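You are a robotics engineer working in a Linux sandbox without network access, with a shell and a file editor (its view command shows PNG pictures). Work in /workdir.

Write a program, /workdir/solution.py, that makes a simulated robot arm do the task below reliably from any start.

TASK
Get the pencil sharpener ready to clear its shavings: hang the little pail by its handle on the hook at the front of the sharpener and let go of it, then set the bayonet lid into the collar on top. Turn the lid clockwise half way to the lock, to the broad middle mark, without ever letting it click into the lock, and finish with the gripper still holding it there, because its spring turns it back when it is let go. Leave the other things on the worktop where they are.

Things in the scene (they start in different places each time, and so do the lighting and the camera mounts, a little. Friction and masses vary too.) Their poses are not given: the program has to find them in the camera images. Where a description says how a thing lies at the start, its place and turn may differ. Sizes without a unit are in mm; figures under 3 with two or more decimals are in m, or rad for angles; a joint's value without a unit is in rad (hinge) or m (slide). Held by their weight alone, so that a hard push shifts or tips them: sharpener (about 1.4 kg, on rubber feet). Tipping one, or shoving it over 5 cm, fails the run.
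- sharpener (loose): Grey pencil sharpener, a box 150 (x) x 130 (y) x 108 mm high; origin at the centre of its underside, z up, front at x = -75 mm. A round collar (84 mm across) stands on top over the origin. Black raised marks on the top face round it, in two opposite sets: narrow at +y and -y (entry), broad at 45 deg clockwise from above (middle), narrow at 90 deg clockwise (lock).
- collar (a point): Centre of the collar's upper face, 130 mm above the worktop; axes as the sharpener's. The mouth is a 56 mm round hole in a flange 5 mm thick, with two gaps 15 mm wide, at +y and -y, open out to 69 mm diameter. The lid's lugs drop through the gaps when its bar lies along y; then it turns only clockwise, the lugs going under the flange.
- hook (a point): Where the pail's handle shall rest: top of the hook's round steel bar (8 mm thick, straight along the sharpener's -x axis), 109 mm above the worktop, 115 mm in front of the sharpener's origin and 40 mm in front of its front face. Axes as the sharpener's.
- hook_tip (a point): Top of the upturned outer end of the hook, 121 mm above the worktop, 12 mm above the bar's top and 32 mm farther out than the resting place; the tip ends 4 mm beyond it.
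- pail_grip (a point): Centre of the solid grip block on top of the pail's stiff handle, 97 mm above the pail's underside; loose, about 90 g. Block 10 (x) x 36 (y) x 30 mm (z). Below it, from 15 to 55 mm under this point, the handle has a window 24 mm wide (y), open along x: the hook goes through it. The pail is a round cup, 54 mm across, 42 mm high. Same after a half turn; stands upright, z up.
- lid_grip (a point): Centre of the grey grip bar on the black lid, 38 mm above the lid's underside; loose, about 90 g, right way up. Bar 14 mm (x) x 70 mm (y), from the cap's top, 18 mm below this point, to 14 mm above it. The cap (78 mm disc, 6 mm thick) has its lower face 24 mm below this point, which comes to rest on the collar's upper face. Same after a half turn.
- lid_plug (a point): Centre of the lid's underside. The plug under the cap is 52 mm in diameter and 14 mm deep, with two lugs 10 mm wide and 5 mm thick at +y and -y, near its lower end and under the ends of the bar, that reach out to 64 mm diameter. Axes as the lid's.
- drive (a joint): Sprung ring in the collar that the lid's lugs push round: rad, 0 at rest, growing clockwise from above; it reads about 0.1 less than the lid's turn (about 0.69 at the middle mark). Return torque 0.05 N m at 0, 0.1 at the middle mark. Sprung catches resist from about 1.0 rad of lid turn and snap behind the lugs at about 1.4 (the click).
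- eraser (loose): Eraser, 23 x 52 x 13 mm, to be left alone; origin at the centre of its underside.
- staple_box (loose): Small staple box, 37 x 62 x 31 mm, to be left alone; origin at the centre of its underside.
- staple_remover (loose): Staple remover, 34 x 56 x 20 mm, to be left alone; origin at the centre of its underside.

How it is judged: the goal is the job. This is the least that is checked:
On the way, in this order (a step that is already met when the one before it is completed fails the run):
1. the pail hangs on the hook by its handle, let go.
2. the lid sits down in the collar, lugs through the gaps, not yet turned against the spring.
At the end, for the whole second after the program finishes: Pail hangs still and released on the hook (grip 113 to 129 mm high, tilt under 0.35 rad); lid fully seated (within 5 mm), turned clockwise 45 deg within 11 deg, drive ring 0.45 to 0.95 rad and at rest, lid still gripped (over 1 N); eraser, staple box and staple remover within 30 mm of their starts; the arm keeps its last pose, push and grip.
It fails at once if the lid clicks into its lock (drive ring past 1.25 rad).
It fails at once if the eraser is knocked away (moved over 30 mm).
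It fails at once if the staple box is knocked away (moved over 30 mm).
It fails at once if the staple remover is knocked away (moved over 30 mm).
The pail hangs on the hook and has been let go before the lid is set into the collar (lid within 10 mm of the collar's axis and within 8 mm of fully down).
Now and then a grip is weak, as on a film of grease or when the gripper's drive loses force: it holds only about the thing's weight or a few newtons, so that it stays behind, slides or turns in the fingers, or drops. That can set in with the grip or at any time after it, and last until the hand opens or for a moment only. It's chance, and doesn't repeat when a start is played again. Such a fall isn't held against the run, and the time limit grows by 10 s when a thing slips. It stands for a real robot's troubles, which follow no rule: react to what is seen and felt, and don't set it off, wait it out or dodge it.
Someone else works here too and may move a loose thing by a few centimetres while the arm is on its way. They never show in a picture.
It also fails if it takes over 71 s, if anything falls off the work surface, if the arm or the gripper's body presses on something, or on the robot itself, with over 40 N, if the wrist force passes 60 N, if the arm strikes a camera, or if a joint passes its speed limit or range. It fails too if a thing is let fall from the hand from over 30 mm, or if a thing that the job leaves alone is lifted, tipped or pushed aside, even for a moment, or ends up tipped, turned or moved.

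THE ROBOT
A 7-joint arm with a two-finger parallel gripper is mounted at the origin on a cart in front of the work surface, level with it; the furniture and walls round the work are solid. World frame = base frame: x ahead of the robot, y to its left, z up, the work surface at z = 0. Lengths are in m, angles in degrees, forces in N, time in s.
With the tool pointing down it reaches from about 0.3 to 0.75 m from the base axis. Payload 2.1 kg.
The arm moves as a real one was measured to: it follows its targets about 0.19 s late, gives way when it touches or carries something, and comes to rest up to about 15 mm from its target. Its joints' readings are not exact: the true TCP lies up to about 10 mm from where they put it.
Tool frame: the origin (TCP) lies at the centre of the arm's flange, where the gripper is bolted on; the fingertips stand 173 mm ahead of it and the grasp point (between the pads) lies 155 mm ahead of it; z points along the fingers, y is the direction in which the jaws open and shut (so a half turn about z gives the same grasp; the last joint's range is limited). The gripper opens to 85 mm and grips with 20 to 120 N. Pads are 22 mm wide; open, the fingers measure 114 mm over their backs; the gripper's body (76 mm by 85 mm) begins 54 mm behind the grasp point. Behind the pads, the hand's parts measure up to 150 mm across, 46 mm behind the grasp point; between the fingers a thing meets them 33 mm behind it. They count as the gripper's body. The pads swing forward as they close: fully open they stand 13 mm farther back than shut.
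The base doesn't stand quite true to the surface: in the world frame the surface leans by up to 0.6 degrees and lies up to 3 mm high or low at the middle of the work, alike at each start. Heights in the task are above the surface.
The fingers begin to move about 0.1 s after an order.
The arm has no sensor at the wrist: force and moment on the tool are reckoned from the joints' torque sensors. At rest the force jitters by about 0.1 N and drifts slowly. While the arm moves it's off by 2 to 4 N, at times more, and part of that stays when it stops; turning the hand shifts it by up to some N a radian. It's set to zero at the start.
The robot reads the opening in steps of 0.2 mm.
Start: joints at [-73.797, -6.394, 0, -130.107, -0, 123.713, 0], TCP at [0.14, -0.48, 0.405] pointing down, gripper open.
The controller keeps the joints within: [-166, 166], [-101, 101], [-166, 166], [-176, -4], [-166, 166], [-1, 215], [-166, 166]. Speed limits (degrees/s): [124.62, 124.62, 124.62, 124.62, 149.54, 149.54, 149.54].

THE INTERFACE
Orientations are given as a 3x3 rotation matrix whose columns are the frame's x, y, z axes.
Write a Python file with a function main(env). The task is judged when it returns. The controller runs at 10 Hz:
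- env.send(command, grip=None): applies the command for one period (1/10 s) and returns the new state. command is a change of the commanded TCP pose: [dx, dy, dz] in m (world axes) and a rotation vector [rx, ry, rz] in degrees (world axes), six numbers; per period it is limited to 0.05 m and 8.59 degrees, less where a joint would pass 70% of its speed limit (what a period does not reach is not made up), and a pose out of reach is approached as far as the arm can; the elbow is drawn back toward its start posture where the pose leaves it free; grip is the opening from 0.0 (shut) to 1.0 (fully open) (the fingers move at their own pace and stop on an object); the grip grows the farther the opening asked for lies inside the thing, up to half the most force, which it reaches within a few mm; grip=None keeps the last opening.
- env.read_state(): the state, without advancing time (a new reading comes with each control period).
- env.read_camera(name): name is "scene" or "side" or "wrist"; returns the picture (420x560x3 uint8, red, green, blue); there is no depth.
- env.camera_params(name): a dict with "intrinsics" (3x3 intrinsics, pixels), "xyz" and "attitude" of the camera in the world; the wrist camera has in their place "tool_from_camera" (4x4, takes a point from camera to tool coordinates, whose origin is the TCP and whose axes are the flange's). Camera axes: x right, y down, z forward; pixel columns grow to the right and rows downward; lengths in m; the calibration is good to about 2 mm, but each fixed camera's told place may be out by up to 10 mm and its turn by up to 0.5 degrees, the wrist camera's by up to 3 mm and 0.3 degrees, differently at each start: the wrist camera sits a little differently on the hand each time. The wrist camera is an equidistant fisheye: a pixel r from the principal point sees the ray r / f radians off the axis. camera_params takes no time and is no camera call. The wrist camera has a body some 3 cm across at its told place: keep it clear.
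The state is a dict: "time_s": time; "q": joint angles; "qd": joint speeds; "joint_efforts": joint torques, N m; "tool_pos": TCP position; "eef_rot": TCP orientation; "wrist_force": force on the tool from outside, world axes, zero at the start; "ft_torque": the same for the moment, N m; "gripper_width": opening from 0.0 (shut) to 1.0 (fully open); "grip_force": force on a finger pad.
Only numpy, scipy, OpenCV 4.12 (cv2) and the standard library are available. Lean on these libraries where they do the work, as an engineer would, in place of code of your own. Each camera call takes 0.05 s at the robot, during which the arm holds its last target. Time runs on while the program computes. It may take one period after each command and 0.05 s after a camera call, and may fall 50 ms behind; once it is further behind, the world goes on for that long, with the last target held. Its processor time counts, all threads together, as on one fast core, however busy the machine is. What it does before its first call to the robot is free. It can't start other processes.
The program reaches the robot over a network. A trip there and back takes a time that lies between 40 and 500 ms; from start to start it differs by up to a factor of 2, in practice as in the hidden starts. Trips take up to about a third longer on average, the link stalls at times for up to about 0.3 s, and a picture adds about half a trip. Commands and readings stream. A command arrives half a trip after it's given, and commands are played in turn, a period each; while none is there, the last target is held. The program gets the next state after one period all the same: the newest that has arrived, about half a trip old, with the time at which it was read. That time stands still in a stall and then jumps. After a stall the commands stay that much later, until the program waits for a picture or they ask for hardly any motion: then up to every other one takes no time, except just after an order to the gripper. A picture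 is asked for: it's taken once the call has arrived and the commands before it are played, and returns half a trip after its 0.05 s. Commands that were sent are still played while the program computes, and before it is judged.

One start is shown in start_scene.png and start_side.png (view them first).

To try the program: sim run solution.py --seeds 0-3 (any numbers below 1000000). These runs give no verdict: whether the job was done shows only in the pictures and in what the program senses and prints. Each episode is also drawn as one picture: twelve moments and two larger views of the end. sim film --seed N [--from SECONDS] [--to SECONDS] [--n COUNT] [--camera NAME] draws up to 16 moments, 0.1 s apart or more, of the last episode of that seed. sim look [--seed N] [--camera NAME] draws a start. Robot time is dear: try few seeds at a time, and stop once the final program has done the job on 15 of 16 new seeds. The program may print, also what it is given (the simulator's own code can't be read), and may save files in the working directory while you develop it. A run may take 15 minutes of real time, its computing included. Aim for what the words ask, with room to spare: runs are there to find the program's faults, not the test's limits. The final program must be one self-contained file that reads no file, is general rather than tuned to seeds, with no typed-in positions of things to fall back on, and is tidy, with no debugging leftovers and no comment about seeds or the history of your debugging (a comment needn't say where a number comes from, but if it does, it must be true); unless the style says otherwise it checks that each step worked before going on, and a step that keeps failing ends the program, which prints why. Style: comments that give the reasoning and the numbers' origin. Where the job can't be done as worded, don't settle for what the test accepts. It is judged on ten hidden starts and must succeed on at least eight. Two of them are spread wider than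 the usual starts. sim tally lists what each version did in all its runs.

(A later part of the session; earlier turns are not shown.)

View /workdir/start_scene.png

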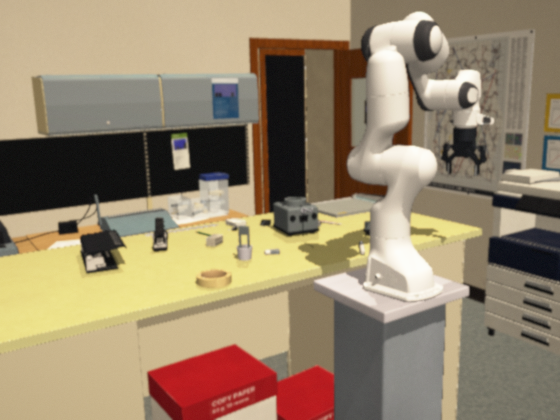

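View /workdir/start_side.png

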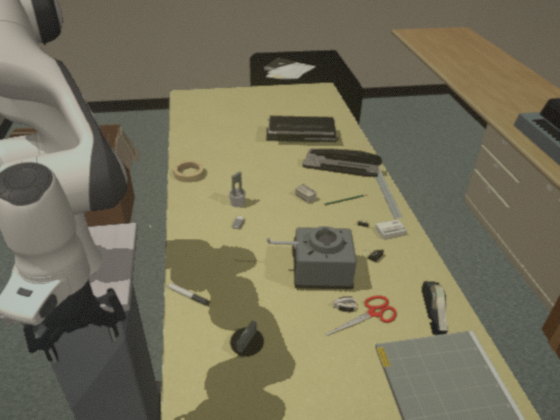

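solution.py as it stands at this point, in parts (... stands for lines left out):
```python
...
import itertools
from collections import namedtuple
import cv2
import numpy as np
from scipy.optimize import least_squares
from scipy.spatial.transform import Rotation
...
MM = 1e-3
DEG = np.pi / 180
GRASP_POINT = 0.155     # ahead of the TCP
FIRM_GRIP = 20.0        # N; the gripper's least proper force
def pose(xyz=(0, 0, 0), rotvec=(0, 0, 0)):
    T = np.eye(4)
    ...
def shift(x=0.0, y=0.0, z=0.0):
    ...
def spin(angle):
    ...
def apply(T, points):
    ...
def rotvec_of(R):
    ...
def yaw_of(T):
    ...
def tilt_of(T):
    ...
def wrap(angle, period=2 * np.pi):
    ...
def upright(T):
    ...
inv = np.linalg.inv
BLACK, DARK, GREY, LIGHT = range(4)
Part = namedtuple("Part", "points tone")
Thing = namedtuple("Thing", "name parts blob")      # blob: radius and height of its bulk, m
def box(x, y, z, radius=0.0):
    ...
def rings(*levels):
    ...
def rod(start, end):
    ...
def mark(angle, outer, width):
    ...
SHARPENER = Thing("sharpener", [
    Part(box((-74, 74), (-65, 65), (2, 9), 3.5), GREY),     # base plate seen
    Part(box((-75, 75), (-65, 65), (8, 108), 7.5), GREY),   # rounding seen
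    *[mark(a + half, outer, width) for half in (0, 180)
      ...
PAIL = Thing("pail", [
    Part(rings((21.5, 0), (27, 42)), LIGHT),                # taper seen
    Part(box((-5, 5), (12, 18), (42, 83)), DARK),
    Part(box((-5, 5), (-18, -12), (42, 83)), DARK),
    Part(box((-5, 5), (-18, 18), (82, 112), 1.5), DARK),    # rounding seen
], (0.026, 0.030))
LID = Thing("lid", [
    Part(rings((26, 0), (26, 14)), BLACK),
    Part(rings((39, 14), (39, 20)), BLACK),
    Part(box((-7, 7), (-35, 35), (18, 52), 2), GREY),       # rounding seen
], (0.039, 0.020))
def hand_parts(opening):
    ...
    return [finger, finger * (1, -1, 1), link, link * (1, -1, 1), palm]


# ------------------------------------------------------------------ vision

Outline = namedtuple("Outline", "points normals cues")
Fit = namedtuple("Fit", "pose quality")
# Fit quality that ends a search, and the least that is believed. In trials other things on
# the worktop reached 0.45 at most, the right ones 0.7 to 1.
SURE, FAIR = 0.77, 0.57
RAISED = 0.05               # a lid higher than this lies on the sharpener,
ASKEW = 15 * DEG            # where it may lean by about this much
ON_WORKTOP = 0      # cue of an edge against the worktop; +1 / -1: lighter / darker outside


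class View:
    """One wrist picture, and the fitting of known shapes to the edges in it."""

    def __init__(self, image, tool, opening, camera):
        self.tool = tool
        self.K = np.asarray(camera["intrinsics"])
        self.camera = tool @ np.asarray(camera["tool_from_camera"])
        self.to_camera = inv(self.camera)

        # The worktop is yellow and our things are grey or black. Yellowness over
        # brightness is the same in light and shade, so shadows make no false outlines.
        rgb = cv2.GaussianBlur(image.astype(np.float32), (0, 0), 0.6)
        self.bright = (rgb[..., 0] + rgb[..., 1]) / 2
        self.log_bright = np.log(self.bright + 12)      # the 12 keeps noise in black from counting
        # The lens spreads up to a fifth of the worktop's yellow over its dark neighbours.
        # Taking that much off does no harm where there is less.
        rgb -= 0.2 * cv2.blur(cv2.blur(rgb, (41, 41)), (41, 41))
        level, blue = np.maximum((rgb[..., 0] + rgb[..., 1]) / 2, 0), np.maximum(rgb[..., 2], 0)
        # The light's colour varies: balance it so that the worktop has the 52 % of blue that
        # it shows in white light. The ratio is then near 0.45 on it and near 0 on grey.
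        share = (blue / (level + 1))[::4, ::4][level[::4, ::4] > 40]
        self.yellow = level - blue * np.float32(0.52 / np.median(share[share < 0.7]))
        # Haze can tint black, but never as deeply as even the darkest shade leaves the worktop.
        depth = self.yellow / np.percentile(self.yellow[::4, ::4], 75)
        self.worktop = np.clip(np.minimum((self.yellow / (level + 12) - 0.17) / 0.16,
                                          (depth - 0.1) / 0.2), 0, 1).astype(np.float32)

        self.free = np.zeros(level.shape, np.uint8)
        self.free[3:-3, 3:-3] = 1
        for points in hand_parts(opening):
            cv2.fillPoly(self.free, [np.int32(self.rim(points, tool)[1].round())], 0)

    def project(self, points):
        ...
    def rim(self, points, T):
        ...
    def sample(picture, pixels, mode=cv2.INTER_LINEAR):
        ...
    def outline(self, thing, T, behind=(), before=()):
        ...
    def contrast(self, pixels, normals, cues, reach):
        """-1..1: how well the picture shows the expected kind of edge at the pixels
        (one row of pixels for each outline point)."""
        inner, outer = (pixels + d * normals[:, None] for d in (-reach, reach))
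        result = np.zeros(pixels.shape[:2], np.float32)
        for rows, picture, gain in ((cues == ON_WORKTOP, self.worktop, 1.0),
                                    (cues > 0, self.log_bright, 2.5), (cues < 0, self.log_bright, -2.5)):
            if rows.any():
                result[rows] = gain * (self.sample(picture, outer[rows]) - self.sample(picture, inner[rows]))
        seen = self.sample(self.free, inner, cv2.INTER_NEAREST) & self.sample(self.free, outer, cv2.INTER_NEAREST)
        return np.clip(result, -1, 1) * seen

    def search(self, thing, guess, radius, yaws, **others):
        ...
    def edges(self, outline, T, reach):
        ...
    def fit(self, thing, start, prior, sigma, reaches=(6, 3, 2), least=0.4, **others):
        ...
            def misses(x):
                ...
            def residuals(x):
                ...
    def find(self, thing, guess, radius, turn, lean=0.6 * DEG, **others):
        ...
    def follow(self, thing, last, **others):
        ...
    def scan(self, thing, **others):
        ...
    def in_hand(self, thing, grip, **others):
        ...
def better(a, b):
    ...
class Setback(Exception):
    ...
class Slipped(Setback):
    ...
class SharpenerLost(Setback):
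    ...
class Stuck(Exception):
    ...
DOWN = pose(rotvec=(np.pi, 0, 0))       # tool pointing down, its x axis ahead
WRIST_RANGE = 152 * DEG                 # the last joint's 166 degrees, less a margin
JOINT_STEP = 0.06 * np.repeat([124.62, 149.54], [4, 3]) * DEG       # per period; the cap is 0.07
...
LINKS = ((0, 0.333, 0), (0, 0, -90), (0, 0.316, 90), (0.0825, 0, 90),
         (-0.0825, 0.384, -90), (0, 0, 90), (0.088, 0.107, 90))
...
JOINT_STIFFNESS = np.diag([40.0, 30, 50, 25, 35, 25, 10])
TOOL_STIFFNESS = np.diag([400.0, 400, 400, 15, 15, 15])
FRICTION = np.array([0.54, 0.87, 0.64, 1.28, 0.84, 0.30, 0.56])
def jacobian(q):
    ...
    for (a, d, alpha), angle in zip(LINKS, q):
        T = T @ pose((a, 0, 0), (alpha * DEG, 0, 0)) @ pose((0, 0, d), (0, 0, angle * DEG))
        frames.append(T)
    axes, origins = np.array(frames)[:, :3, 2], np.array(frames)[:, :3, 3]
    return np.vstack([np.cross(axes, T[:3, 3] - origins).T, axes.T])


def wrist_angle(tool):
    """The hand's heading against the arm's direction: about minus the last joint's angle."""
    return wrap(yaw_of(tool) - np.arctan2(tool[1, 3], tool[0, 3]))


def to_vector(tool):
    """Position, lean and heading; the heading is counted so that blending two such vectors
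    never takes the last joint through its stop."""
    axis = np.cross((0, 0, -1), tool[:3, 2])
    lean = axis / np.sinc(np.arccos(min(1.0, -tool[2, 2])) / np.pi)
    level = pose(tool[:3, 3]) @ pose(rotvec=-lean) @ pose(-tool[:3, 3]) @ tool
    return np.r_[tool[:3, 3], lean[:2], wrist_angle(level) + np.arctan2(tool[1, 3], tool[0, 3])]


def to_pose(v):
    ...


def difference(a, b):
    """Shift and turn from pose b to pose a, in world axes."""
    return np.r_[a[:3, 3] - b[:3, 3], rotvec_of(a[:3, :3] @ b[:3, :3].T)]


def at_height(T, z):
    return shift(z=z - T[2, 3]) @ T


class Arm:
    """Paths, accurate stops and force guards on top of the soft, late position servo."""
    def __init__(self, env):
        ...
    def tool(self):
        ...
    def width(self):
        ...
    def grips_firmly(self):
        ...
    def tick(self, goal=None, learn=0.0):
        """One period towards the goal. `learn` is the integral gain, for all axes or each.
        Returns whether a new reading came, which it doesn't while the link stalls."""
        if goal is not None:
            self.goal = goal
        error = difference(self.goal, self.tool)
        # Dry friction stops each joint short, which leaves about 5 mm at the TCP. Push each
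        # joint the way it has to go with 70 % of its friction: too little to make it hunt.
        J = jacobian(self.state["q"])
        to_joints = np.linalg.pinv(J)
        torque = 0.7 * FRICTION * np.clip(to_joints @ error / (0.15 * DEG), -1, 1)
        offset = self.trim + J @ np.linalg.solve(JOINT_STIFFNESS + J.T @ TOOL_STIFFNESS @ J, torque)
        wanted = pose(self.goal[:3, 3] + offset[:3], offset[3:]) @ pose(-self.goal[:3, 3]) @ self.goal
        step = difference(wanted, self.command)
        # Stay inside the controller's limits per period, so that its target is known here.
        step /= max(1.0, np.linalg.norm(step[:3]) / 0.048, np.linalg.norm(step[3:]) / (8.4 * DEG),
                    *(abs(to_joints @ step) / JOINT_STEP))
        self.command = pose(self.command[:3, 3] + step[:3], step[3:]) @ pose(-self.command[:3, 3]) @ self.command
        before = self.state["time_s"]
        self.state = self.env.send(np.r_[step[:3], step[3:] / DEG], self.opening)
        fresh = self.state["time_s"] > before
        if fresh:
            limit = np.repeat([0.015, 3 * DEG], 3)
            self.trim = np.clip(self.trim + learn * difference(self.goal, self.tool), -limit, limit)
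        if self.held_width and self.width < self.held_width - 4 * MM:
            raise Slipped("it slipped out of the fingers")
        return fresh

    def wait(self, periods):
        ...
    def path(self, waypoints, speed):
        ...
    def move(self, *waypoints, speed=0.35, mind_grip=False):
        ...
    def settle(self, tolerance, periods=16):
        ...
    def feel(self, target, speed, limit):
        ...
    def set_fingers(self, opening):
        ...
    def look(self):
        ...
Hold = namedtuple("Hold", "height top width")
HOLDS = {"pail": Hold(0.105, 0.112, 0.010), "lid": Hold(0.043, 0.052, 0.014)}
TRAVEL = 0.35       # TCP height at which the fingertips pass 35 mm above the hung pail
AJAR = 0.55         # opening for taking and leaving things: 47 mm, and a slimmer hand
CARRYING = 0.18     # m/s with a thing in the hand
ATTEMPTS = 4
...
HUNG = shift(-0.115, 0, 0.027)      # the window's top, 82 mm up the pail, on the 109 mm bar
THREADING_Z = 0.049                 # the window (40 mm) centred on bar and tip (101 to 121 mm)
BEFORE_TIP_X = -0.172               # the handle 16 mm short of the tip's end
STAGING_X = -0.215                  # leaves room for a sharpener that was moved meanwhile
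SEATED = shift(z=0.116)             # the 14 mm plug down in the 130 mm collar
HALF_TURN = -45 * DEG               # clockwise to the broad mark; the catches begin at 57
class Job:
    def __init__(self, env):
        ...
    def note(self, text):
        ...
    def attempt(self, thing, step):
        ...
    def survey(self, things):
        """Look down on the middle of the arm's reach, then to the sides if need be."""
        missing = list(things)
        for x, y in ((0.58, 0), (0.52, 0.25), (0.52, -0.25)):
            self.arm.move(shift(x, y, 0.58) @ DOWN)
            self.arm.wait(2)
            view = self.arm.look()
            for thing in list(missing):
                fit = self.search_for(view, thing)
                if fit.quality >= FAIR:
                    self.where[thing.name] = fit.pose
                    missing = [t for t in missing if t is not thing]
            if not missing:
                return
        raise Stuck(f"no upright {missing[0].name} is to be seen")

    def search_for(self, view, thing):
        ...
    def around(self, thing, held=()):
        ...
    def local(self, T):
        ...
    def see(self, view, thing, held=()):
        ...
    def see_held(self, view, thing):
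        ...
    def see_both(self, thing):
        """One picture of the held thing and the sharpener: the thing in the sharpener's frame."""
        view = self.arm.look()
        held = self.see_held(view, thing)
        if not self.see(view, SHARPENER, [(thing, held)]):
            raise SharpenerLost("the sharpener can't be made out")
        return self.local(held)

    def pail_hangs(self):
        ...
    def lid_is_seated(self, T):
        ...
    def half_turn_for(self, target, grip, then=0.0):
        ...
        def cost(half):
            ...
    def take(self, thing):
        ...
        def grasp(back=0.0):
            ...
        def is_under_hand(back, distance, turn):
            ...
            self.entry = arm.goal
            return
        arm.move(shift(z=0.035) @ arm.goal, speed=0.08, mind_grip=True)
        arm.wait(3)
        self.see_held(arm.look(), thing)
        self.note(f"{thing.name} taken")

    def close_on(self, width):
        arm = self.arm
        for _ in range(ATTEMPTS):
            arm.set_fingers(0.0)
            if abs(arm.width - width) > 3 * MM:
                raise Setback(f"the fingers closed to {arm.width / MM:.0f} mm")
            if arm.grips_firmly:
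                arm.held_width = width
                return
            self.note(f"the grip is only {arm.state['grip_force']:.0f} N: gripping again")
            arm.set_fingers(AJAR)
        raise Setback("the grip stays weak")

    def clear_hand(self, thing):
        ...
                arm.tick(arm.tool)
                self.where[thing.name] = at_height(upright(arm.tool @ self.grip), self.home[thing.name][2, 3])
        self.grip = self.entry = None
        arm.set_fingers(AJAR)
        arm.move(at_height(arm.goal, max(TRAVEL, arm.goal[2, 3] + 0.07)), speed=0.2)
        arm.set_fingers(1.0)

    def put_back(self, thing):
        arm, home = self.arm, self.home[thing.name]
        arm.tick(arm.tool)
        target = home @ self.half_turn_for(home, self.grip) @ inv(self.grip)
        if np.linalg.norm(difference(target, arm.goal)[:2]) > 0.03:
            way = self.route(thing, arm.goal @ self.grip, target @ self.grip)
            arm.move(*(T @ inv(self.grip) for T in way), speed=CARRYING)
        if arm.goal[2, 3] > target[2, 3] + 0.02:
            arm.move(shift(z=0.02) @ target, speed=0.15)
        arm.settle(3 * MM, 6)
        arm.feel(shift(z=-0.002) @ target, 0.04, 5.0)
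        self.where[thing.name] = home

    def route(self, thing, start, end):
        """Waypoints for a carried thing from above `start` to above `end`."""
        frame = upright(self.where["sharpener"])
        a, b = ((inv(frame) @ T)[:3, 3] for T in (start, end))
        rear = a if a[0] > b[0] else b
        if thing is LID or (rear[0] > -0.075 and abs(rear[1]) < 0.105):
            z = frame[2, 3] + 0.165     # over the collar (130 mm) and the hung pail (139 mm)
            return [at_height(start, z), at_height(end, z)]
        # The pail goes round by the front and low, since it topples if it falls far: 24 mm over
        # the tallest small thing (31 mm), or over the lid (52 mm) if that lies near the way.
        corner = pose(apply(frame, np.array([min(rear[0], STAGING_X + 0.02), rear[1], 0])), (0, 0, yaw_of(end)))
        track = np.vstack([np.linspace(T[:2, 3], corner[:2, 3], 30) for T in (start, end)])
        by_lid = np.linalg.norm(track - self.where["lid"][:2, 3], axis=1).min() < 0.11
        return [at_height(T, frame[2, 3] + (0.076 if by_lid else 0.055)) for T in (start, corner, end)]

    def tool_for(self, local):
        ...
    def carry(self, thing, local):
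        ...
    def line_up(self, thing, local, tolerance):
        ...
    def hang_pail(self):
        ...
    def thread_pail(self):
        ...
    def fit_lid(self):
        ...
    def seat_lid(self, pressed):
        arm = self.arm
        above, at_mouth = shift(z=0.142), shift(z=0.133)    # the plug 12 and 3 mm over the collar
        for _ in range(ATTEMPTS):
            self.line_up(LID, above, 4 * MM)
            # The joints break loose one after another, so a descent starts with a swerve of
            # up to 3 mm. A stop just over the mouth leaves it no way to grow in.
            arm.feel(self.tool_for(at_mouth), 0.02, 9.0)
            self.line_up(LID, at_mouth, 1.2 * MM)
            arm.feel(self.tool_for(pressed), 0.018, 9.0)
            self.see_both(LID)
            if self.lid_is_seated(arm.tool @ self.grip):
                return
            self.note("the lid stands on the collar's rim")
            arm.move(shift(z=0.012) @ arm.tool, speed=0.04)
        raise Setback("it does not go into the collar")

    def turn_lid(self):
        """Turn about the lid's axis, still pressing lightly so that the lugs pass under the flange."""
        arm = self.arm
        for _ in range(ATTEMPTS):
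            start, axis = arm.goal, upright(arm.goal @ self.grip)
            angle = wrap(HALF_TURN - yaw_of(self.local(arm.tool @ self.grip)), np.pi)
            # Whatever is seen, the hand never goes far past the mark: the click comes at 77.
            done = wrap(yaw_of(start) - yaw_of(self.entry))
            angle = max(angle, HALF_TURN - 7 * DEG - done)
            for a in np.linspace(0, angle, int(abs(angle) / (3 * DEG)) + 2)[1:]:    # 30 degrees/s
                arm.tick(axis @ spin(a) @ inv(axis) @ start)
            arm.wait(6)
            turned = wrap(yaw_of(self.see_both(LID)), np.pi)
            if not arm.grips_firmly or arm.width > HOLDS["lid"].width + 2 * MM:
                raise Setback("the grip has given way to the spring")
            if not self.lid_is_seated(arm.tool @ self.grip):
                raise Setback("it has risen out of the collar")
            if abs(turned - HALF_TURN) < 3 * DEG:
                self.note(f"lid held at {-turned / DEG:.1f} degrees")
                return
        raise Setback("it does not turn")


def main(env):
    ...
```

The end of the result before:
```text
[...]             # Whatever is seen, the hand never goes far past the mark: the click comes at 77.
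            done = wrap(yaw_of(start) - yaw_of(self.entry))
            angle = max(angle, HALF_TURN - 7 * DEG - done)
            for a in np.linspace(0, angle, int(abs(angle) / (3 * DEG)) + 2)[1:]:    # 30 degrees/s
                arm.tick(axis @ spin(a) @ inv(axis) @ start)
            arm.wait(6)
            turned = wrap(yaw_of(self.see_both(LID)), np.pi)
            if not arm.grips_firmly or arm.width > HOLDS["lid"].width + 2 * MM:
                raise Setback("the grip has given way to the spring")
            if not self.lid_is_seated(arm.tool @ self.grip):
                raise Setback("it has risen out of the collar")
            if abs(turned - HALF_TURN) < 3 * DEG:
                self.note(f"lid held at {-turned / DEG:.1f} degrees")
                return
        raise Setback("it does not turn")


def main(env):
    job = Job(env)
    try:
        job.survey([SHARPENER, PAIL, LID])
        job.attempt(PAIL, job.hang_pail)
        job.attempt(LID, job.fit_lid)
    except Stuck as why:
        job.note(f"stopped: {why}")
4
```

```bash
cd /workdir; python3 - <<'E'
s=open('solution.py').read()
def rep(a,b):
    global s
    assert s.count(a)==1,a
    s=s.replace(a,b)
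rep('''        corner = pose(apply(frame, np.array([min(rear[0], STAGING_X + 0.02), rear[1], 0])), (0, 0, yaw_of(end)))
''','''        corner = pose(apply(frame, np.array([min(rear[0], STAGING_X + 0.02), rear[1], 0])))
        corner = corner @ spin(yaw_of(end) + bearing(corner) - bearing(end))    # the wrist as at the end
''')
rep('''def wrist_angle(tool):''','''def bearing(T):
    """The direction in which a pose lies from the arm's base."""
    return np.arctan2(T[1, 3], T[0, 3])


def wrist_angle(tool):''')
s=s.replace("np.arctan2(tool[1, 3], tool[0, 3])","bearing(tool)")
rep('''# Fit quality that ends a search, and the least that is believed. In trials other things on
# the worktop reached 0.45 at most, the right ones 0.7 to 1.''','''# Fit quality that ends a search, and the least that is believed. The outlines fit the other
# things on the worktop up to about 0.45, and the right ones from about 0.7.''')
rep('''balance it so that the worktop has the 52 % of blue that
        # it shows in white light. The ratio is then near 0.45 on it and near 0 on grey.''','''balance it so that the worktop has its usual 52 % of blue.
        # The ratio is then near 0.45 on it and near 0 on grey.''')
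rep("# up to 3 mm. A stop just over the mouth leaves it no way to grow in.","# some 3 mm. Lining up again just over the mouth leaves it no room to build up.")
rep("the click comes at 77.","the click comes at 80.")
rep('''        seen = self.sample(self.free, inner, cv2.INTER_NEAREST) & self.sample(self.free, outer, cv2.INTER_NEAREST)
        return np.clip(result, -1, 1) * seen''','''        seen = [self.sample(self.free, side, cv2.INTER_NEAREST) for side in (inner, outer)]
        return np.clip(result, -1, 1) * seen[0] * seen[1]''')
rep('''            view = self.arm.look()
            self.see(view, SHARPENER, [(PAIL, self.where["sharpener"] @ HUNG)])
            fit = view.find(PAIL, self.where["sharpener"] @ HUNG, 0.03, 12 * DEG, 8 * DEG, **self.around(PAIL))''','''            view = self.arm.look()
            self.see(view, SHARPENER, [(PAIL, self.where["sharpener"] @ HUNG)])
            fit = view.find(PAIL, self.where["sharpener"] @ HUNG, radius=0.03, turn=12 * DEG,
                            lean=8 * DEG, **self.around(PAIL))''')
rep('''        wanted = pose(self.goal[:3, 3] + offset[:3], offset[3:]) @ pose(-self.goal[:3, 3]) @ self.goal
        step = difference(wanted, self.command)''','''        step = difference(nudged(self.goal, offset), self.command)''')
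rep('''pose(self.command[:3, 3] + step[:3], step[3:]) @ pose(-self.command[:3, 3]) @ self.command''','nudged(self.command, step)')
rep('''pose(tool[:3, 3]) @ pose(rotvec=-lean) @ pose(-tool[:3, 3]) @ tool''','nudged(tool, np.r_[0, 0, 0, -lean])')
rep('''def at_height(T, z):''','''def nudged(T, change):
    """The pose that differs from T by `change`: the inverse of `difference`."""
    return pose(T[:3, 3] + change[:3], change[3:]) @ pose(-T[:3, 3]) @ T


def at_height(T, z):''')
rep('''ON_WORKTOP = 0      # cue''','''ON_WORKTOP = 0              # cue''')
rep('''    def close_on(self, width):
''','''    def close_on(self, width):
        """Shut the fingers on something `width` thick; a weak grip is opened and taken again."""
''')
rep('''    def put_back(self, thing):
''','''    def put_back(self, thing):
        """Set the held thing down where it stood, a place known to be free."""
''')
open('solution.py','w').write(s)
E
sed -n 318,560p solution.py | grep -n "" | sed -n 75,245p | cut -d: -f2-; sim run solution.py --seeds 100-107 | grep -v "printed"
```

```text

class Setback(Exception):
    """A step did not work out."""


class Slipped(Setback):
    """The held thing has left the fingers."""


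class SharpenerLost(Setback):
    """The sharpener is not in the picture where it should be."""


class Stuck(Exception):
    """The job can't go on."""


DOWN = pose(rotvec=(np.pi, 0, 0))       # tool pointing down, its x axis ahead
WRIST_RANGE = 152 * DEG                 # the last joint's 166 degrees, less a margin
JOINT_STEP = 0.06 * np.repeat([124.62, 149.54], [4, 3]) * DEG       # per period; the cap is 0.07

# Link data (a, d, alpha) of the Franka Panda; they reproduce the reported TCP.
LINKS = ((0, 0.333, 0), (0, 0, -90), (0, 0.316, 90), (0.0825, 0, 90),
         (-0.0825, 0.384, -90), (0, 0, 90), (0.088, 0.107, 90))
# Estimates of the servo's stiffness and of the joints' dry friction (N m). They need not be
# exact, since only a part of the friction is made up for.
JOINT_STIFFNESS = np.diag([40.0, 30, 50, 25, 35, 25, 10])
TOOL_STIFFNESS = np.diag([400.0, 400, 400, 15, 15, 15])
FRICTION = np.array([0.54, 0.87, 0.64, 1.28, 0.84, 0.30, 0.56])


def jacobian(q):
    T, frames = np.eye(4), []
    for (a, d, alpha), angle in zip(LINKS, q):
        T = T @ pose((a, 0, 0), (alpha * DEG, 0, 0)) @ pose((0, 0, d), (0, 0, angle * DEG))
        frames.append(T)
    axes, origins = np.array(frames)[:, :3, 2], np.array(frames)[:, :3, 3]
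    return np.vstack([np.cross(axes, T[:3, 3] - origins).T, axes.T])


def bearing(T):
    """The direction in which a pose lies from the arm's base."""
    return np.arctan2(T[1, 3], T[0, 3])


def wrist_angle(tool):
    """The hand's heading against the arm's direction: about minus the last joint's angle."""
    return wrap(yaw_of(tool) - bearing(tool))


def to_vector(tool):
    """Position, lean and heading; the heading is counted so that blending two such vectors
    never takes the last joint through its stop."""
    axis = np.cross((0, 0, -1), tool[:3, 2])
    lean = axis / np.sinc(np.arccos(min(1.0, -tool[2, 2])) / np.pi)
    level = nudged(tool, np.r_[0, 0, 0, -lean])
    return np.r_[tool[:3, 3], lean[:2], wrist_angle(level) + bearing(tool)]


def to_pose(v):
    return pose(v[:3], (v[3], v[4], 0)) @ spin(v[5]) @ DOWN


def difference(a, b):
    """Shift and turn from pose b to pose a, in world axes."""
    return np.r_[a[:3, 3] - b[:3, 3], rotvec_of(a[:3, :3] @ b[:3, :3].T)]


def nudged(T, change):
    """The pose that differs from T by `change`: the inverse of `difference`."""
    return pose(T[:3, 3] + change[:3], change[3:]) @ pose(-T[:3, 3]) @ T


def at_height(T, z):
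    return shift(z=z - T[2, 3]) @ T


class Arm:
    """Paths, accurate stops and force guards on top of the soft, late position servo."""

    def __init__(self, env):
        self.env = env
        self.camera = env.camera_params("wrist")
        self.state = env.read_state()
        self.goal = self.command = self.tool
        self.trim = np.zeros(6)     # learnt offset between command and where the arm goes
        self.opening = 1.0
        self.held_width = None      # while a thing is carried: its thickness

    @property
    def tool(self):
        T = pose(self.state["tool_pos"])
        T[:3, :3] = self.state["eef_rot"]
        return T

    @property
    def width(self):
        return self.state["gripper_width"] * 0.085

    @property
    def grips_firmly(self):
        return self.state["grip_force"] >= FIRM_GRIP

    def tick(self, goal=None, learn=0.0):
        """One period towards the goal. `learn` is the integral gain, for all axes or each.
        Returns whether a new reading came, which it doesn't while the link stalls."""
        if goal is not None:
            self.goal = goal
        error = difference(self.goal, self.tool)
        # Dry friction stops each joint short, which leaves about 5 mm at the TCP. Push each
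        # joint the way it has to go with 70 % of its friction: too little to make it hunt.
        J = jacobian(self.state["q"])
        to_joints = np.linalg.pinv(J)
        torque = 0.7 * FRICTION * np.clip(to_joints @ error / (0.15 * DEG), -1, 1)
        offset = self.trim + J @ np.linalg.solve(JOINT_STIFFNESS + J.T @ TOOL_STIFFNESS @ J, torque)
        step = difference(nudged(self.goal, offset), self.command)
        # Stay inside the controller's limits per period, so that its target is known here.
        step /= max(1.0, np.linalg.norm(step[:3]) / 0.048, np.linalg.norm(step[3:]) / (8.4 * DEG),
                    *(abs(to_joints @ step) / JOINT_STEP))
        self.command = nudged(self.command, step)
        before = self.state["time_s"]
        self.state = self.env.send(np.r_[step[:3], step[3:] / DEG], self.opening)
        fresh = self.state["time_s"] > before
        if fresh:
            limit = np.repeat([0.015, 3 * DEG], 3)
            self.trim = np.clip(self.trim + learn * difference(self.goal, self.tool), -limit, limit)
        if self.held_width and self.width < self.held_width - 4 * MM:
            raise Slipped("it slipped out of the fingers")
        return fresh

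    def wait(self, periods):
        for _ in range(periods):
            self.tick()

    def path(self, waypoints, speed):
        """One pose per period through the waypoints, with eased ends and rounded corners."""
        knots = np.array([to_vector(T) for T in (self.goal, *waypoints)])
        legs = np.diff(knots, axis=0)
        # 70 degrees/s of turning keeps the wrist joints under the controller's speed cap.
        periods = np.maximum(np.linalg.norm(legs[:, :3], axis=1) / speed,
                             np.linalg.norm(legs[:, 3:], axis=1) / (70 * DEG)) * 10
        times = np.r_[0, np.cumsum(periods + 1e-6)]
        ease = 5 if speed > 0.1 else 3
        at = np.arange(2 - ease, np.ceil(times[-1]) + ease)
        smooth = [np.convolve(np.interp(at, times, k), np.ones(ease) / ease, "valid") for k in knots.T]
        return [to_pose(v) for v in np.transpose(smooth)]

    def move(self, *waypoints, speed=0.35, mind_grip=False):
        """With `mind_grip`, give up if the grip goes weak while the start is still the nearer end."""
        path = self.path(waypoints, speed)
        for i, T in enumerate(path):
            self.trim *= (0.85, 0.85, 1, 0.85, 0.85, 0.85)      # only the sag outlasts a move
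            self.tick(T)
            if mind_grip and i < len(path) / 2 and not self.grips_firmly:
                self.wait(3)
                raise Setback("the grip has gone weak")

    def settle(self, tolerance, periods=16):
        """Hold the goal until the fingertips are within `tolerance` of it."""
        good = 0
        for i in range(periods):
            # The arm needs about 3 periods to catch up; that lag is no error to be learnt.
            if self.tick(learn=0.17 if i >= 3 else 0.0):
                miss = (self.goal - self.tool) @ (0, 0, 0.175, 1)
                turn = np.linalg.norm(difference(self.goal, self.tool)[3:])
                good = good + 1 if np.linalg.norm(miss) < tolerance and turn < 1 * DEG else 0
            if good == 2:
                return

seed 100: ran (42.5 s, 0.57 s of it while the program computed)
  peaks (forces smoothed over 0.04 s; joint_speed as a share of its limit): {'wrist_N': 4.8, 'joint_speed': 0.48}
     10.0 s  pail taken
     20.6 s  pail hangs on the hook
     28.2 s  lid taken
     38.7 s  lid seated
     41.1 s  lid held at 43.8 degrees
seed 101: ran (40.08 s, 0.92 s of it while the program computed)
  peaks (forces smoothed over 0.04 s; joint_speed as a share of its limit): {'wrist_N': 4.01, 'joint_speed': 0.38}
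     10.6 s  pail taken
     20.3 s  pail hangs on the hook
     27.2 s  lid taken
     36.5 s  lid seated
     38.8 s  lid held at 43.9 degrees
seed 102: ran (41.17 s, 0.79 s of it while the program computed)
  peaks (forces smoothed over 0.04 s; joint_speed as a share of its limit): {'wrist_N': 5.72, 'joint_speed': 0.44}; upsets: ['pail was moved 26 mm at 4.1 s']
     11.2 s  pail taken
     21.2 s  pail hangs on the hook
     28.0 s  lid taken
     37.3 s  lid seated
     39.8 s  lid held at 44.2 degrees
seed 103: ran (42.52 s, 1.07 s of it while the program computed)
  peaks (forces smoothed over 0.04 s; joint_speed as a share of its limit): {'wrist_N': 6.81, 'joint_speed': 0.61}; upsets: ['pail was moved 18 mm at 4.6 s']
     10.5 s  pail taken
     21.0 s  pail hangs on the hook
     29.0 s  lid taken
     38.4 s  lid seated
     41.2 s  lid held at 44.3 degrees
seed 104: ran (41.54 s, 0.92 s of it while the program computed)
  peaks (forces smoothed over 0.04 s; joint_speed as a share of its limit): {'wrist_N': 4.39, 'joint_speed': 0.55}
      9.9 s  pail taken
     21.2 s  pail hangs on the hook
     28.2 s  lid taken
     37.9 s  lid seated
     40.2 s  lid held at 43.7 degrees
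seed 105: ran (41.94 s, 1.18 s of it while the program computed)
  peaks (forces smoothed over 0.04 s; joint_speed as a share of its limit): {'wrist_N': 4.58, 'joint_speed': 0.38}; upsets: ['pail was moved 29 mm at 5.1 s']
     12.3 s  pail taken
     23.1 s  pail hangs on the hook
     29.8 s  lid taken
     38.2 s  lid seated
     40.6 s  lid held at 43.7 degrees
seed 106: ran (41.49 s, 0.92 s of it while the program computed)
  peaks (forces smoothed over 0.04 s; joint_speed as a share of its limit): {'wrist_N': 5.94, 'joint_speed': 0.38}
     10.2 s  pail taken
     22.2 s  pail hangs on the hook
     29.3 s  lid taken
     37.9 s  lid seated
     40.1 s  lid held at 43.7 degrees
seed 107: ran (43.34 s, 0.76 s of it while the program computed)
  peaks (forces smoothed over 0.04 s; joint_speed as a share of its limit): {'wrist_N': 6.23, 'joint_speed': 0.62}
     10.3 s  pail taken
     21.5 s  pail hangs on the hook
     29.1 s  lid taken
     39.5 s  lid seated
     42.0 s  lid held at 43.8 degrees
seed 100 drawn, picture: /workdir/pics/film_36_100.png
seed 101 drawn, picture: /workdir/pics/film_36_101.png
seed 102 drawn, picture: /workdir/pics/film_36_102.png
seed 103 drawn, picture: /workdir/pics/film_36_103.png
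seed 104 drawn, picture: /workdir/pics/film_36_104.png
seed 105 drawn, picture: /workdir/pics/film_36_105.png
seed 106 drawn, picture: /workdir/pics/film_36_106.png
seed 107 drawn, picture: /workdir/pics/film_36_107.png
8 run
```

```bash
cd /workdir; sim run solution.py --seeds 108-115 | grep -v "printed\|drawn"; python3 -c "
import cv2,glob,numpy as np
O=[]
for s in range(100,116):
    im=cv2.imread(sorted(glob.glob(f'pics/film_*_{s}.png'))[-1]);h=im.shape[0]
    w=im[h-450:,:600][90:330,170:430];d=im[h-450:,600:][110:380,190:480]
    o=np.hstack([cv2.resize(w,(250,270)),cv2.resize(d,(290,270))]);o=(255*(o/255)**.75).astype('u1');cv2.putText(o,str(s),(5,20),0,.7,(0,0,255),2);O.append(o)
cv2.imwrite('dev/a.png',np.vstack([np.hstack(O[k:k+4]) for k in range(0,16,4)]))"; sim tally
```

View /workdir/dev/a.png

```text
seed 108: ran (44.73 s, 1.12 s of it while the program computed)
  peaks (forces smoothed over 0.04 s; joint_speed as a share of its limit): {'wrist_N': 5.3, 'joint_speed': 0.46}; upsets: ['pail was moved 27 mm at 4.2 s']
     11.4 s  pail taken
     22.2 s  pail hangs on the hook
     29.4 s  lid taken
     40.9 s  lid seated
     43.3 s  lid held at 43.7 degrees
seed 109: ran (39.64 s, 0.7 s of it while the program computed)
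  peaks (forces smoothed over 0.04 s; joint_speed as a share of its limit): {'wrist_N': 5.35, 'joint_speed': 0.49}
     10.2 s  pail taken
     20.9 s  pail hangs on the hook
     27.8 s  lid taken
     35.9 s  lid seated
     38.3 s  lid held at 43.7 degrees
seed 110: ran (41.92 s, 0.86 s of it while the program computed)
  peaks (forces smoothed over 0.04 s; joint_speed as a share of its limit): {'wrist_N': 9.07, 'joint_speed': 0.57}
     10.1 s  pail taken
     20.4 s  pail hangs on the hook
     27.9 s  lid taken
     38.3 s  lid seated
     40.5 s  lid held at 43.9 degrees
seed 111: ran (41.27 s, 0.74 s of it while the program computed)
  peaks (forces smoothed over 0.04 s; joint_speed as a share of its limit): {'wrist_N': 6.98, 'joint_speed': 0.62}
      9.9 s  pail taken
     20.4 s  pail hangs on the hook
     28.2 s  lid taken
     37.7 s  lid seated
     39.9 s  lid held at 43.8 degrees
seed 112: ran (42.17 s, 0.82 s of it while the program computed)
  peaks (forces smoothed over 0.04 s; joint_speed as a share of its limit): {'wrist_N': 4.17, 'joint_speed': 0.45}
     10.3 s  pail taken
     22.1 s  pail hangs on the hook
     30.5 s  lid taken
     38.4 s  lid seated
     40.8 s  lid held at 43.9 degrees
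seed 113: ran (41.8 s, 0.54 s of it while the program computed)
  peaks (forces smoothed over 0.04 s; joint_speed as a share of its limit): {'wrist_N': 7.69, 'joint_speed': 0.43}
     10.9 s  pail taken
     22.7 s  pail hangs on the hook
     29.7 s  lid taken
     38.0 s  lid seated
     40.4 s  lid held at 43.6 degrees
seed 114: ran (42.42 s, 0.69 s of it while the program computed)
  peaks (forces smoothed over 0.04 s; joint_speed as a share of its limit): {'wrist_N': 4.48, 'joint_speed': 0.39}
     10.2 s  pail taken
     20.4 s  pail hangs on the hook
     28.0 s  lid taken
     38.6 s  lid seated
     41.1 s  lid held at 44.1 degrees
seed 115: ran (42.39 s, 0.72 s of it while the program computed)
  peaks (forces smoothed over 0.04 s; joint_speed as a share of its limit): {'wrist_N': 8.99, 'joint_speed': 0.52}
     10.1 s  pail taken
     20.8 s  pail hangs on the hook
     28.6 s  lid taken
     38.8 s  lid seated
     41.1 s  lid held at 44.2 degrees
8 run
versions 1-2: 2 runs
version 3, dev/probe2.py: 1 runs, on seeds 1; peak wrist force 2 N, highest fall 0 mm, largest shift of a thing to be left alone 0 mm
version 4, dev/logged.py: 1 runs, on seeds 0; peak wrist force 5 N, highest fall 1 mm, largest shift of a thing to be left alone 0 mm
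version 5, dev/logged.py: 4 runs, on seeds 1-4; peak wrist force 10 N, highest fall 1 mm, largest shift of a thing to be left alone 0 mm
version 6, dev/logged.py: 6 runs, on seeds 4-9; peak wrist force 10 N, highest fall 3 mm, largest shift of a thing to be left alone 0 mm
version 7, dev/logged.py: 1 runs, on seeds 10; peak wrist force 4 N, highest fall 56 mm, largest shift of a thing to be left alone 0 mm
version 8, dev/logged.py: 1 runs, on seeds 11; peak wrist force 10 N, highest fall 111 mm, largest shift of a thing to be left alone 0 mm
version 9, dev/logged.py: 1 runs, on seeds 12; peak wrist force 8 N, highest fall 27 mm, largest shift of a thing to be left alone 0 mm
version 10, dev/logged.py: 1 runs, on seeds 13; peak wrist force 10 N, highest fall 13 mm, largest shift of a thing to be left alone 0 mm
version 11, dev/logged.py: 1 runs, on seeds 14; peak wrist force 4 N, highest fall 40 mm, largest shift of a thing to be left alone 0 mm
version 12, dev/logged.py: 1 runs, on seeds 15; peak wrist force 6 N, highest fall 41 mm, largest shift of a thing to be left alone 0 mm
version 13, dev/logged.py: 8 runs, on seeds 16-23; peak wrist force 10 N, highest fall 3 mm, largest shift of a thing to be left alone 0 mm
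version 14, solution.py as it stands: 16 runs, on seeds 100-115; peak wrist force 9 N, highest fall 2 mm, largest shift of a thing to be left alone 0 mm
```

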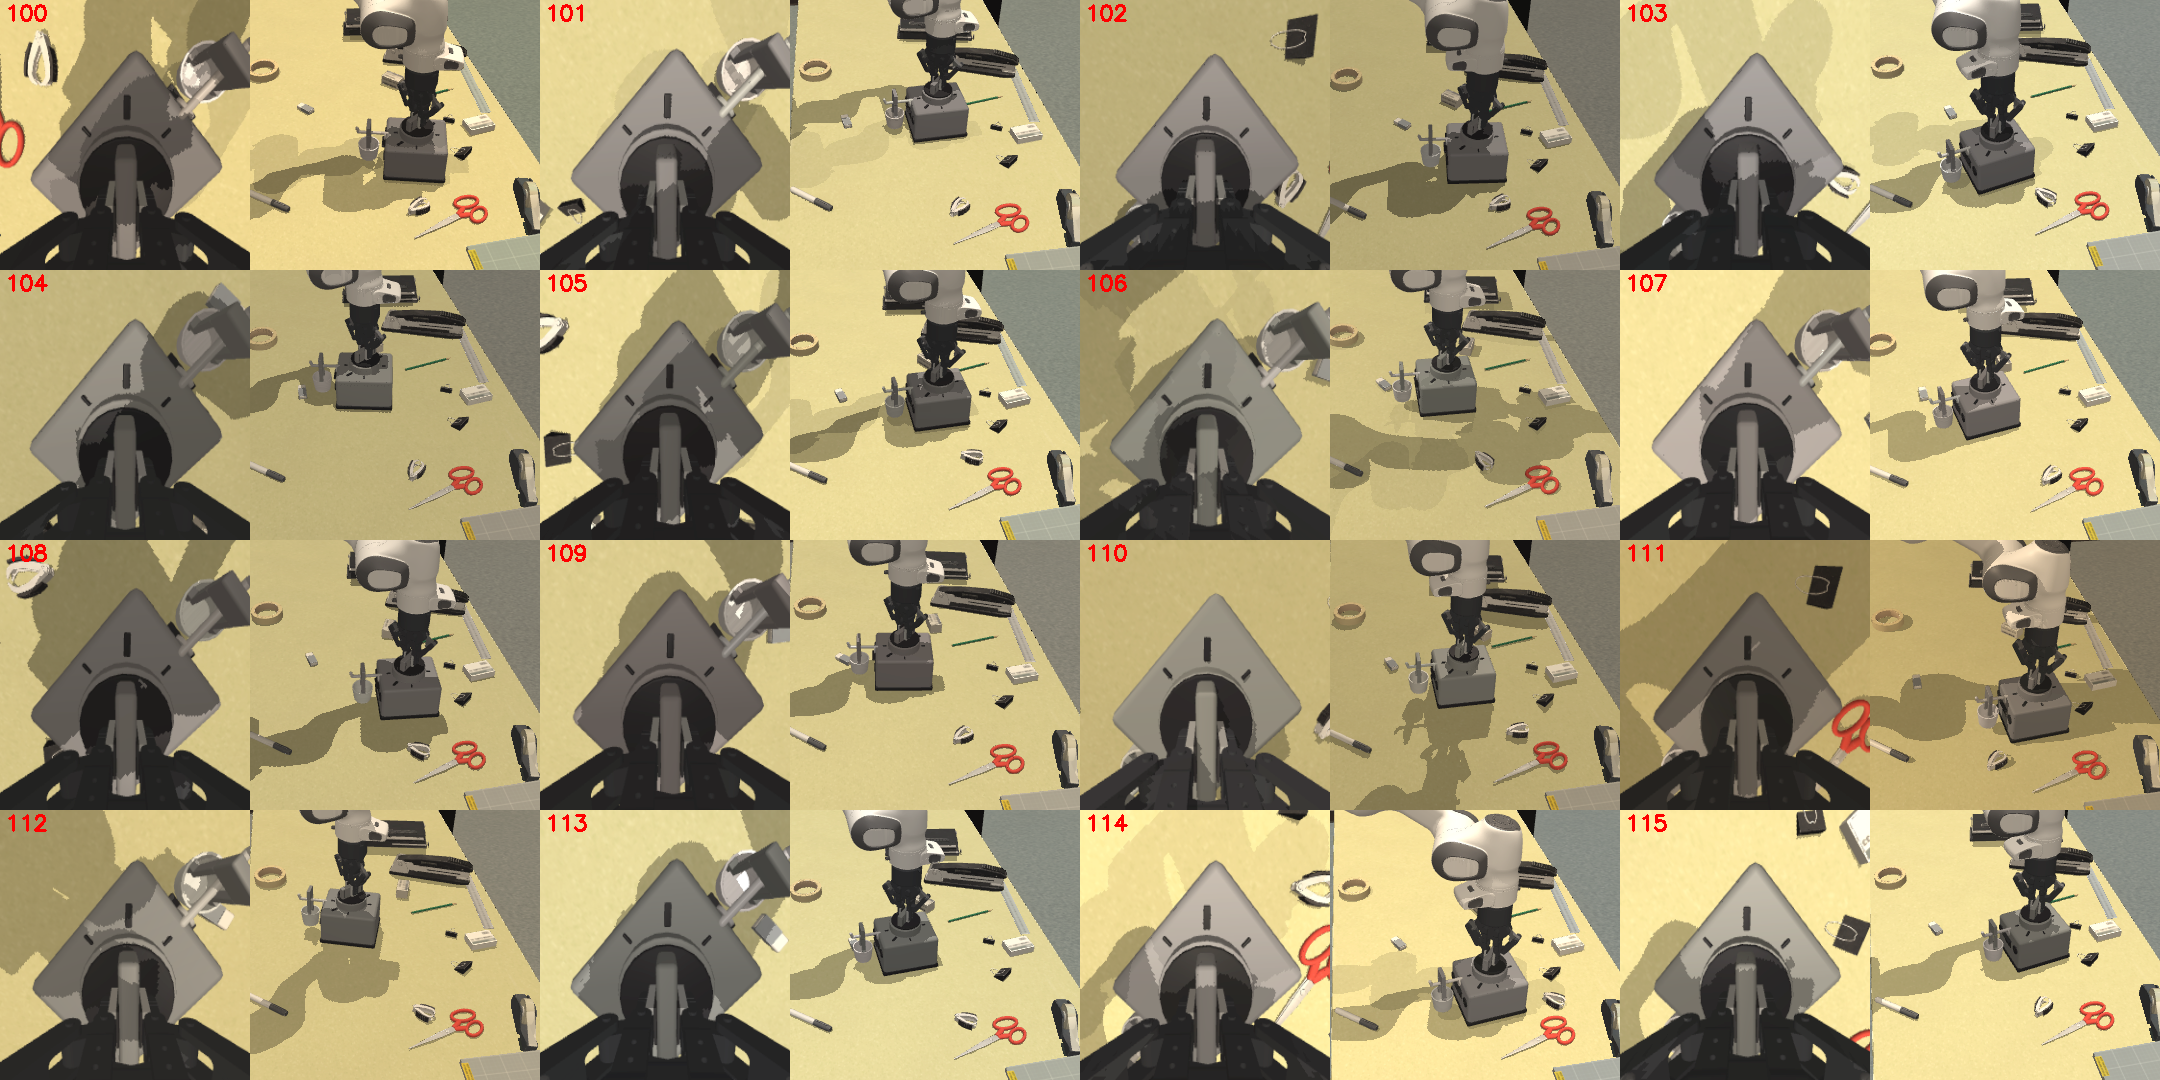

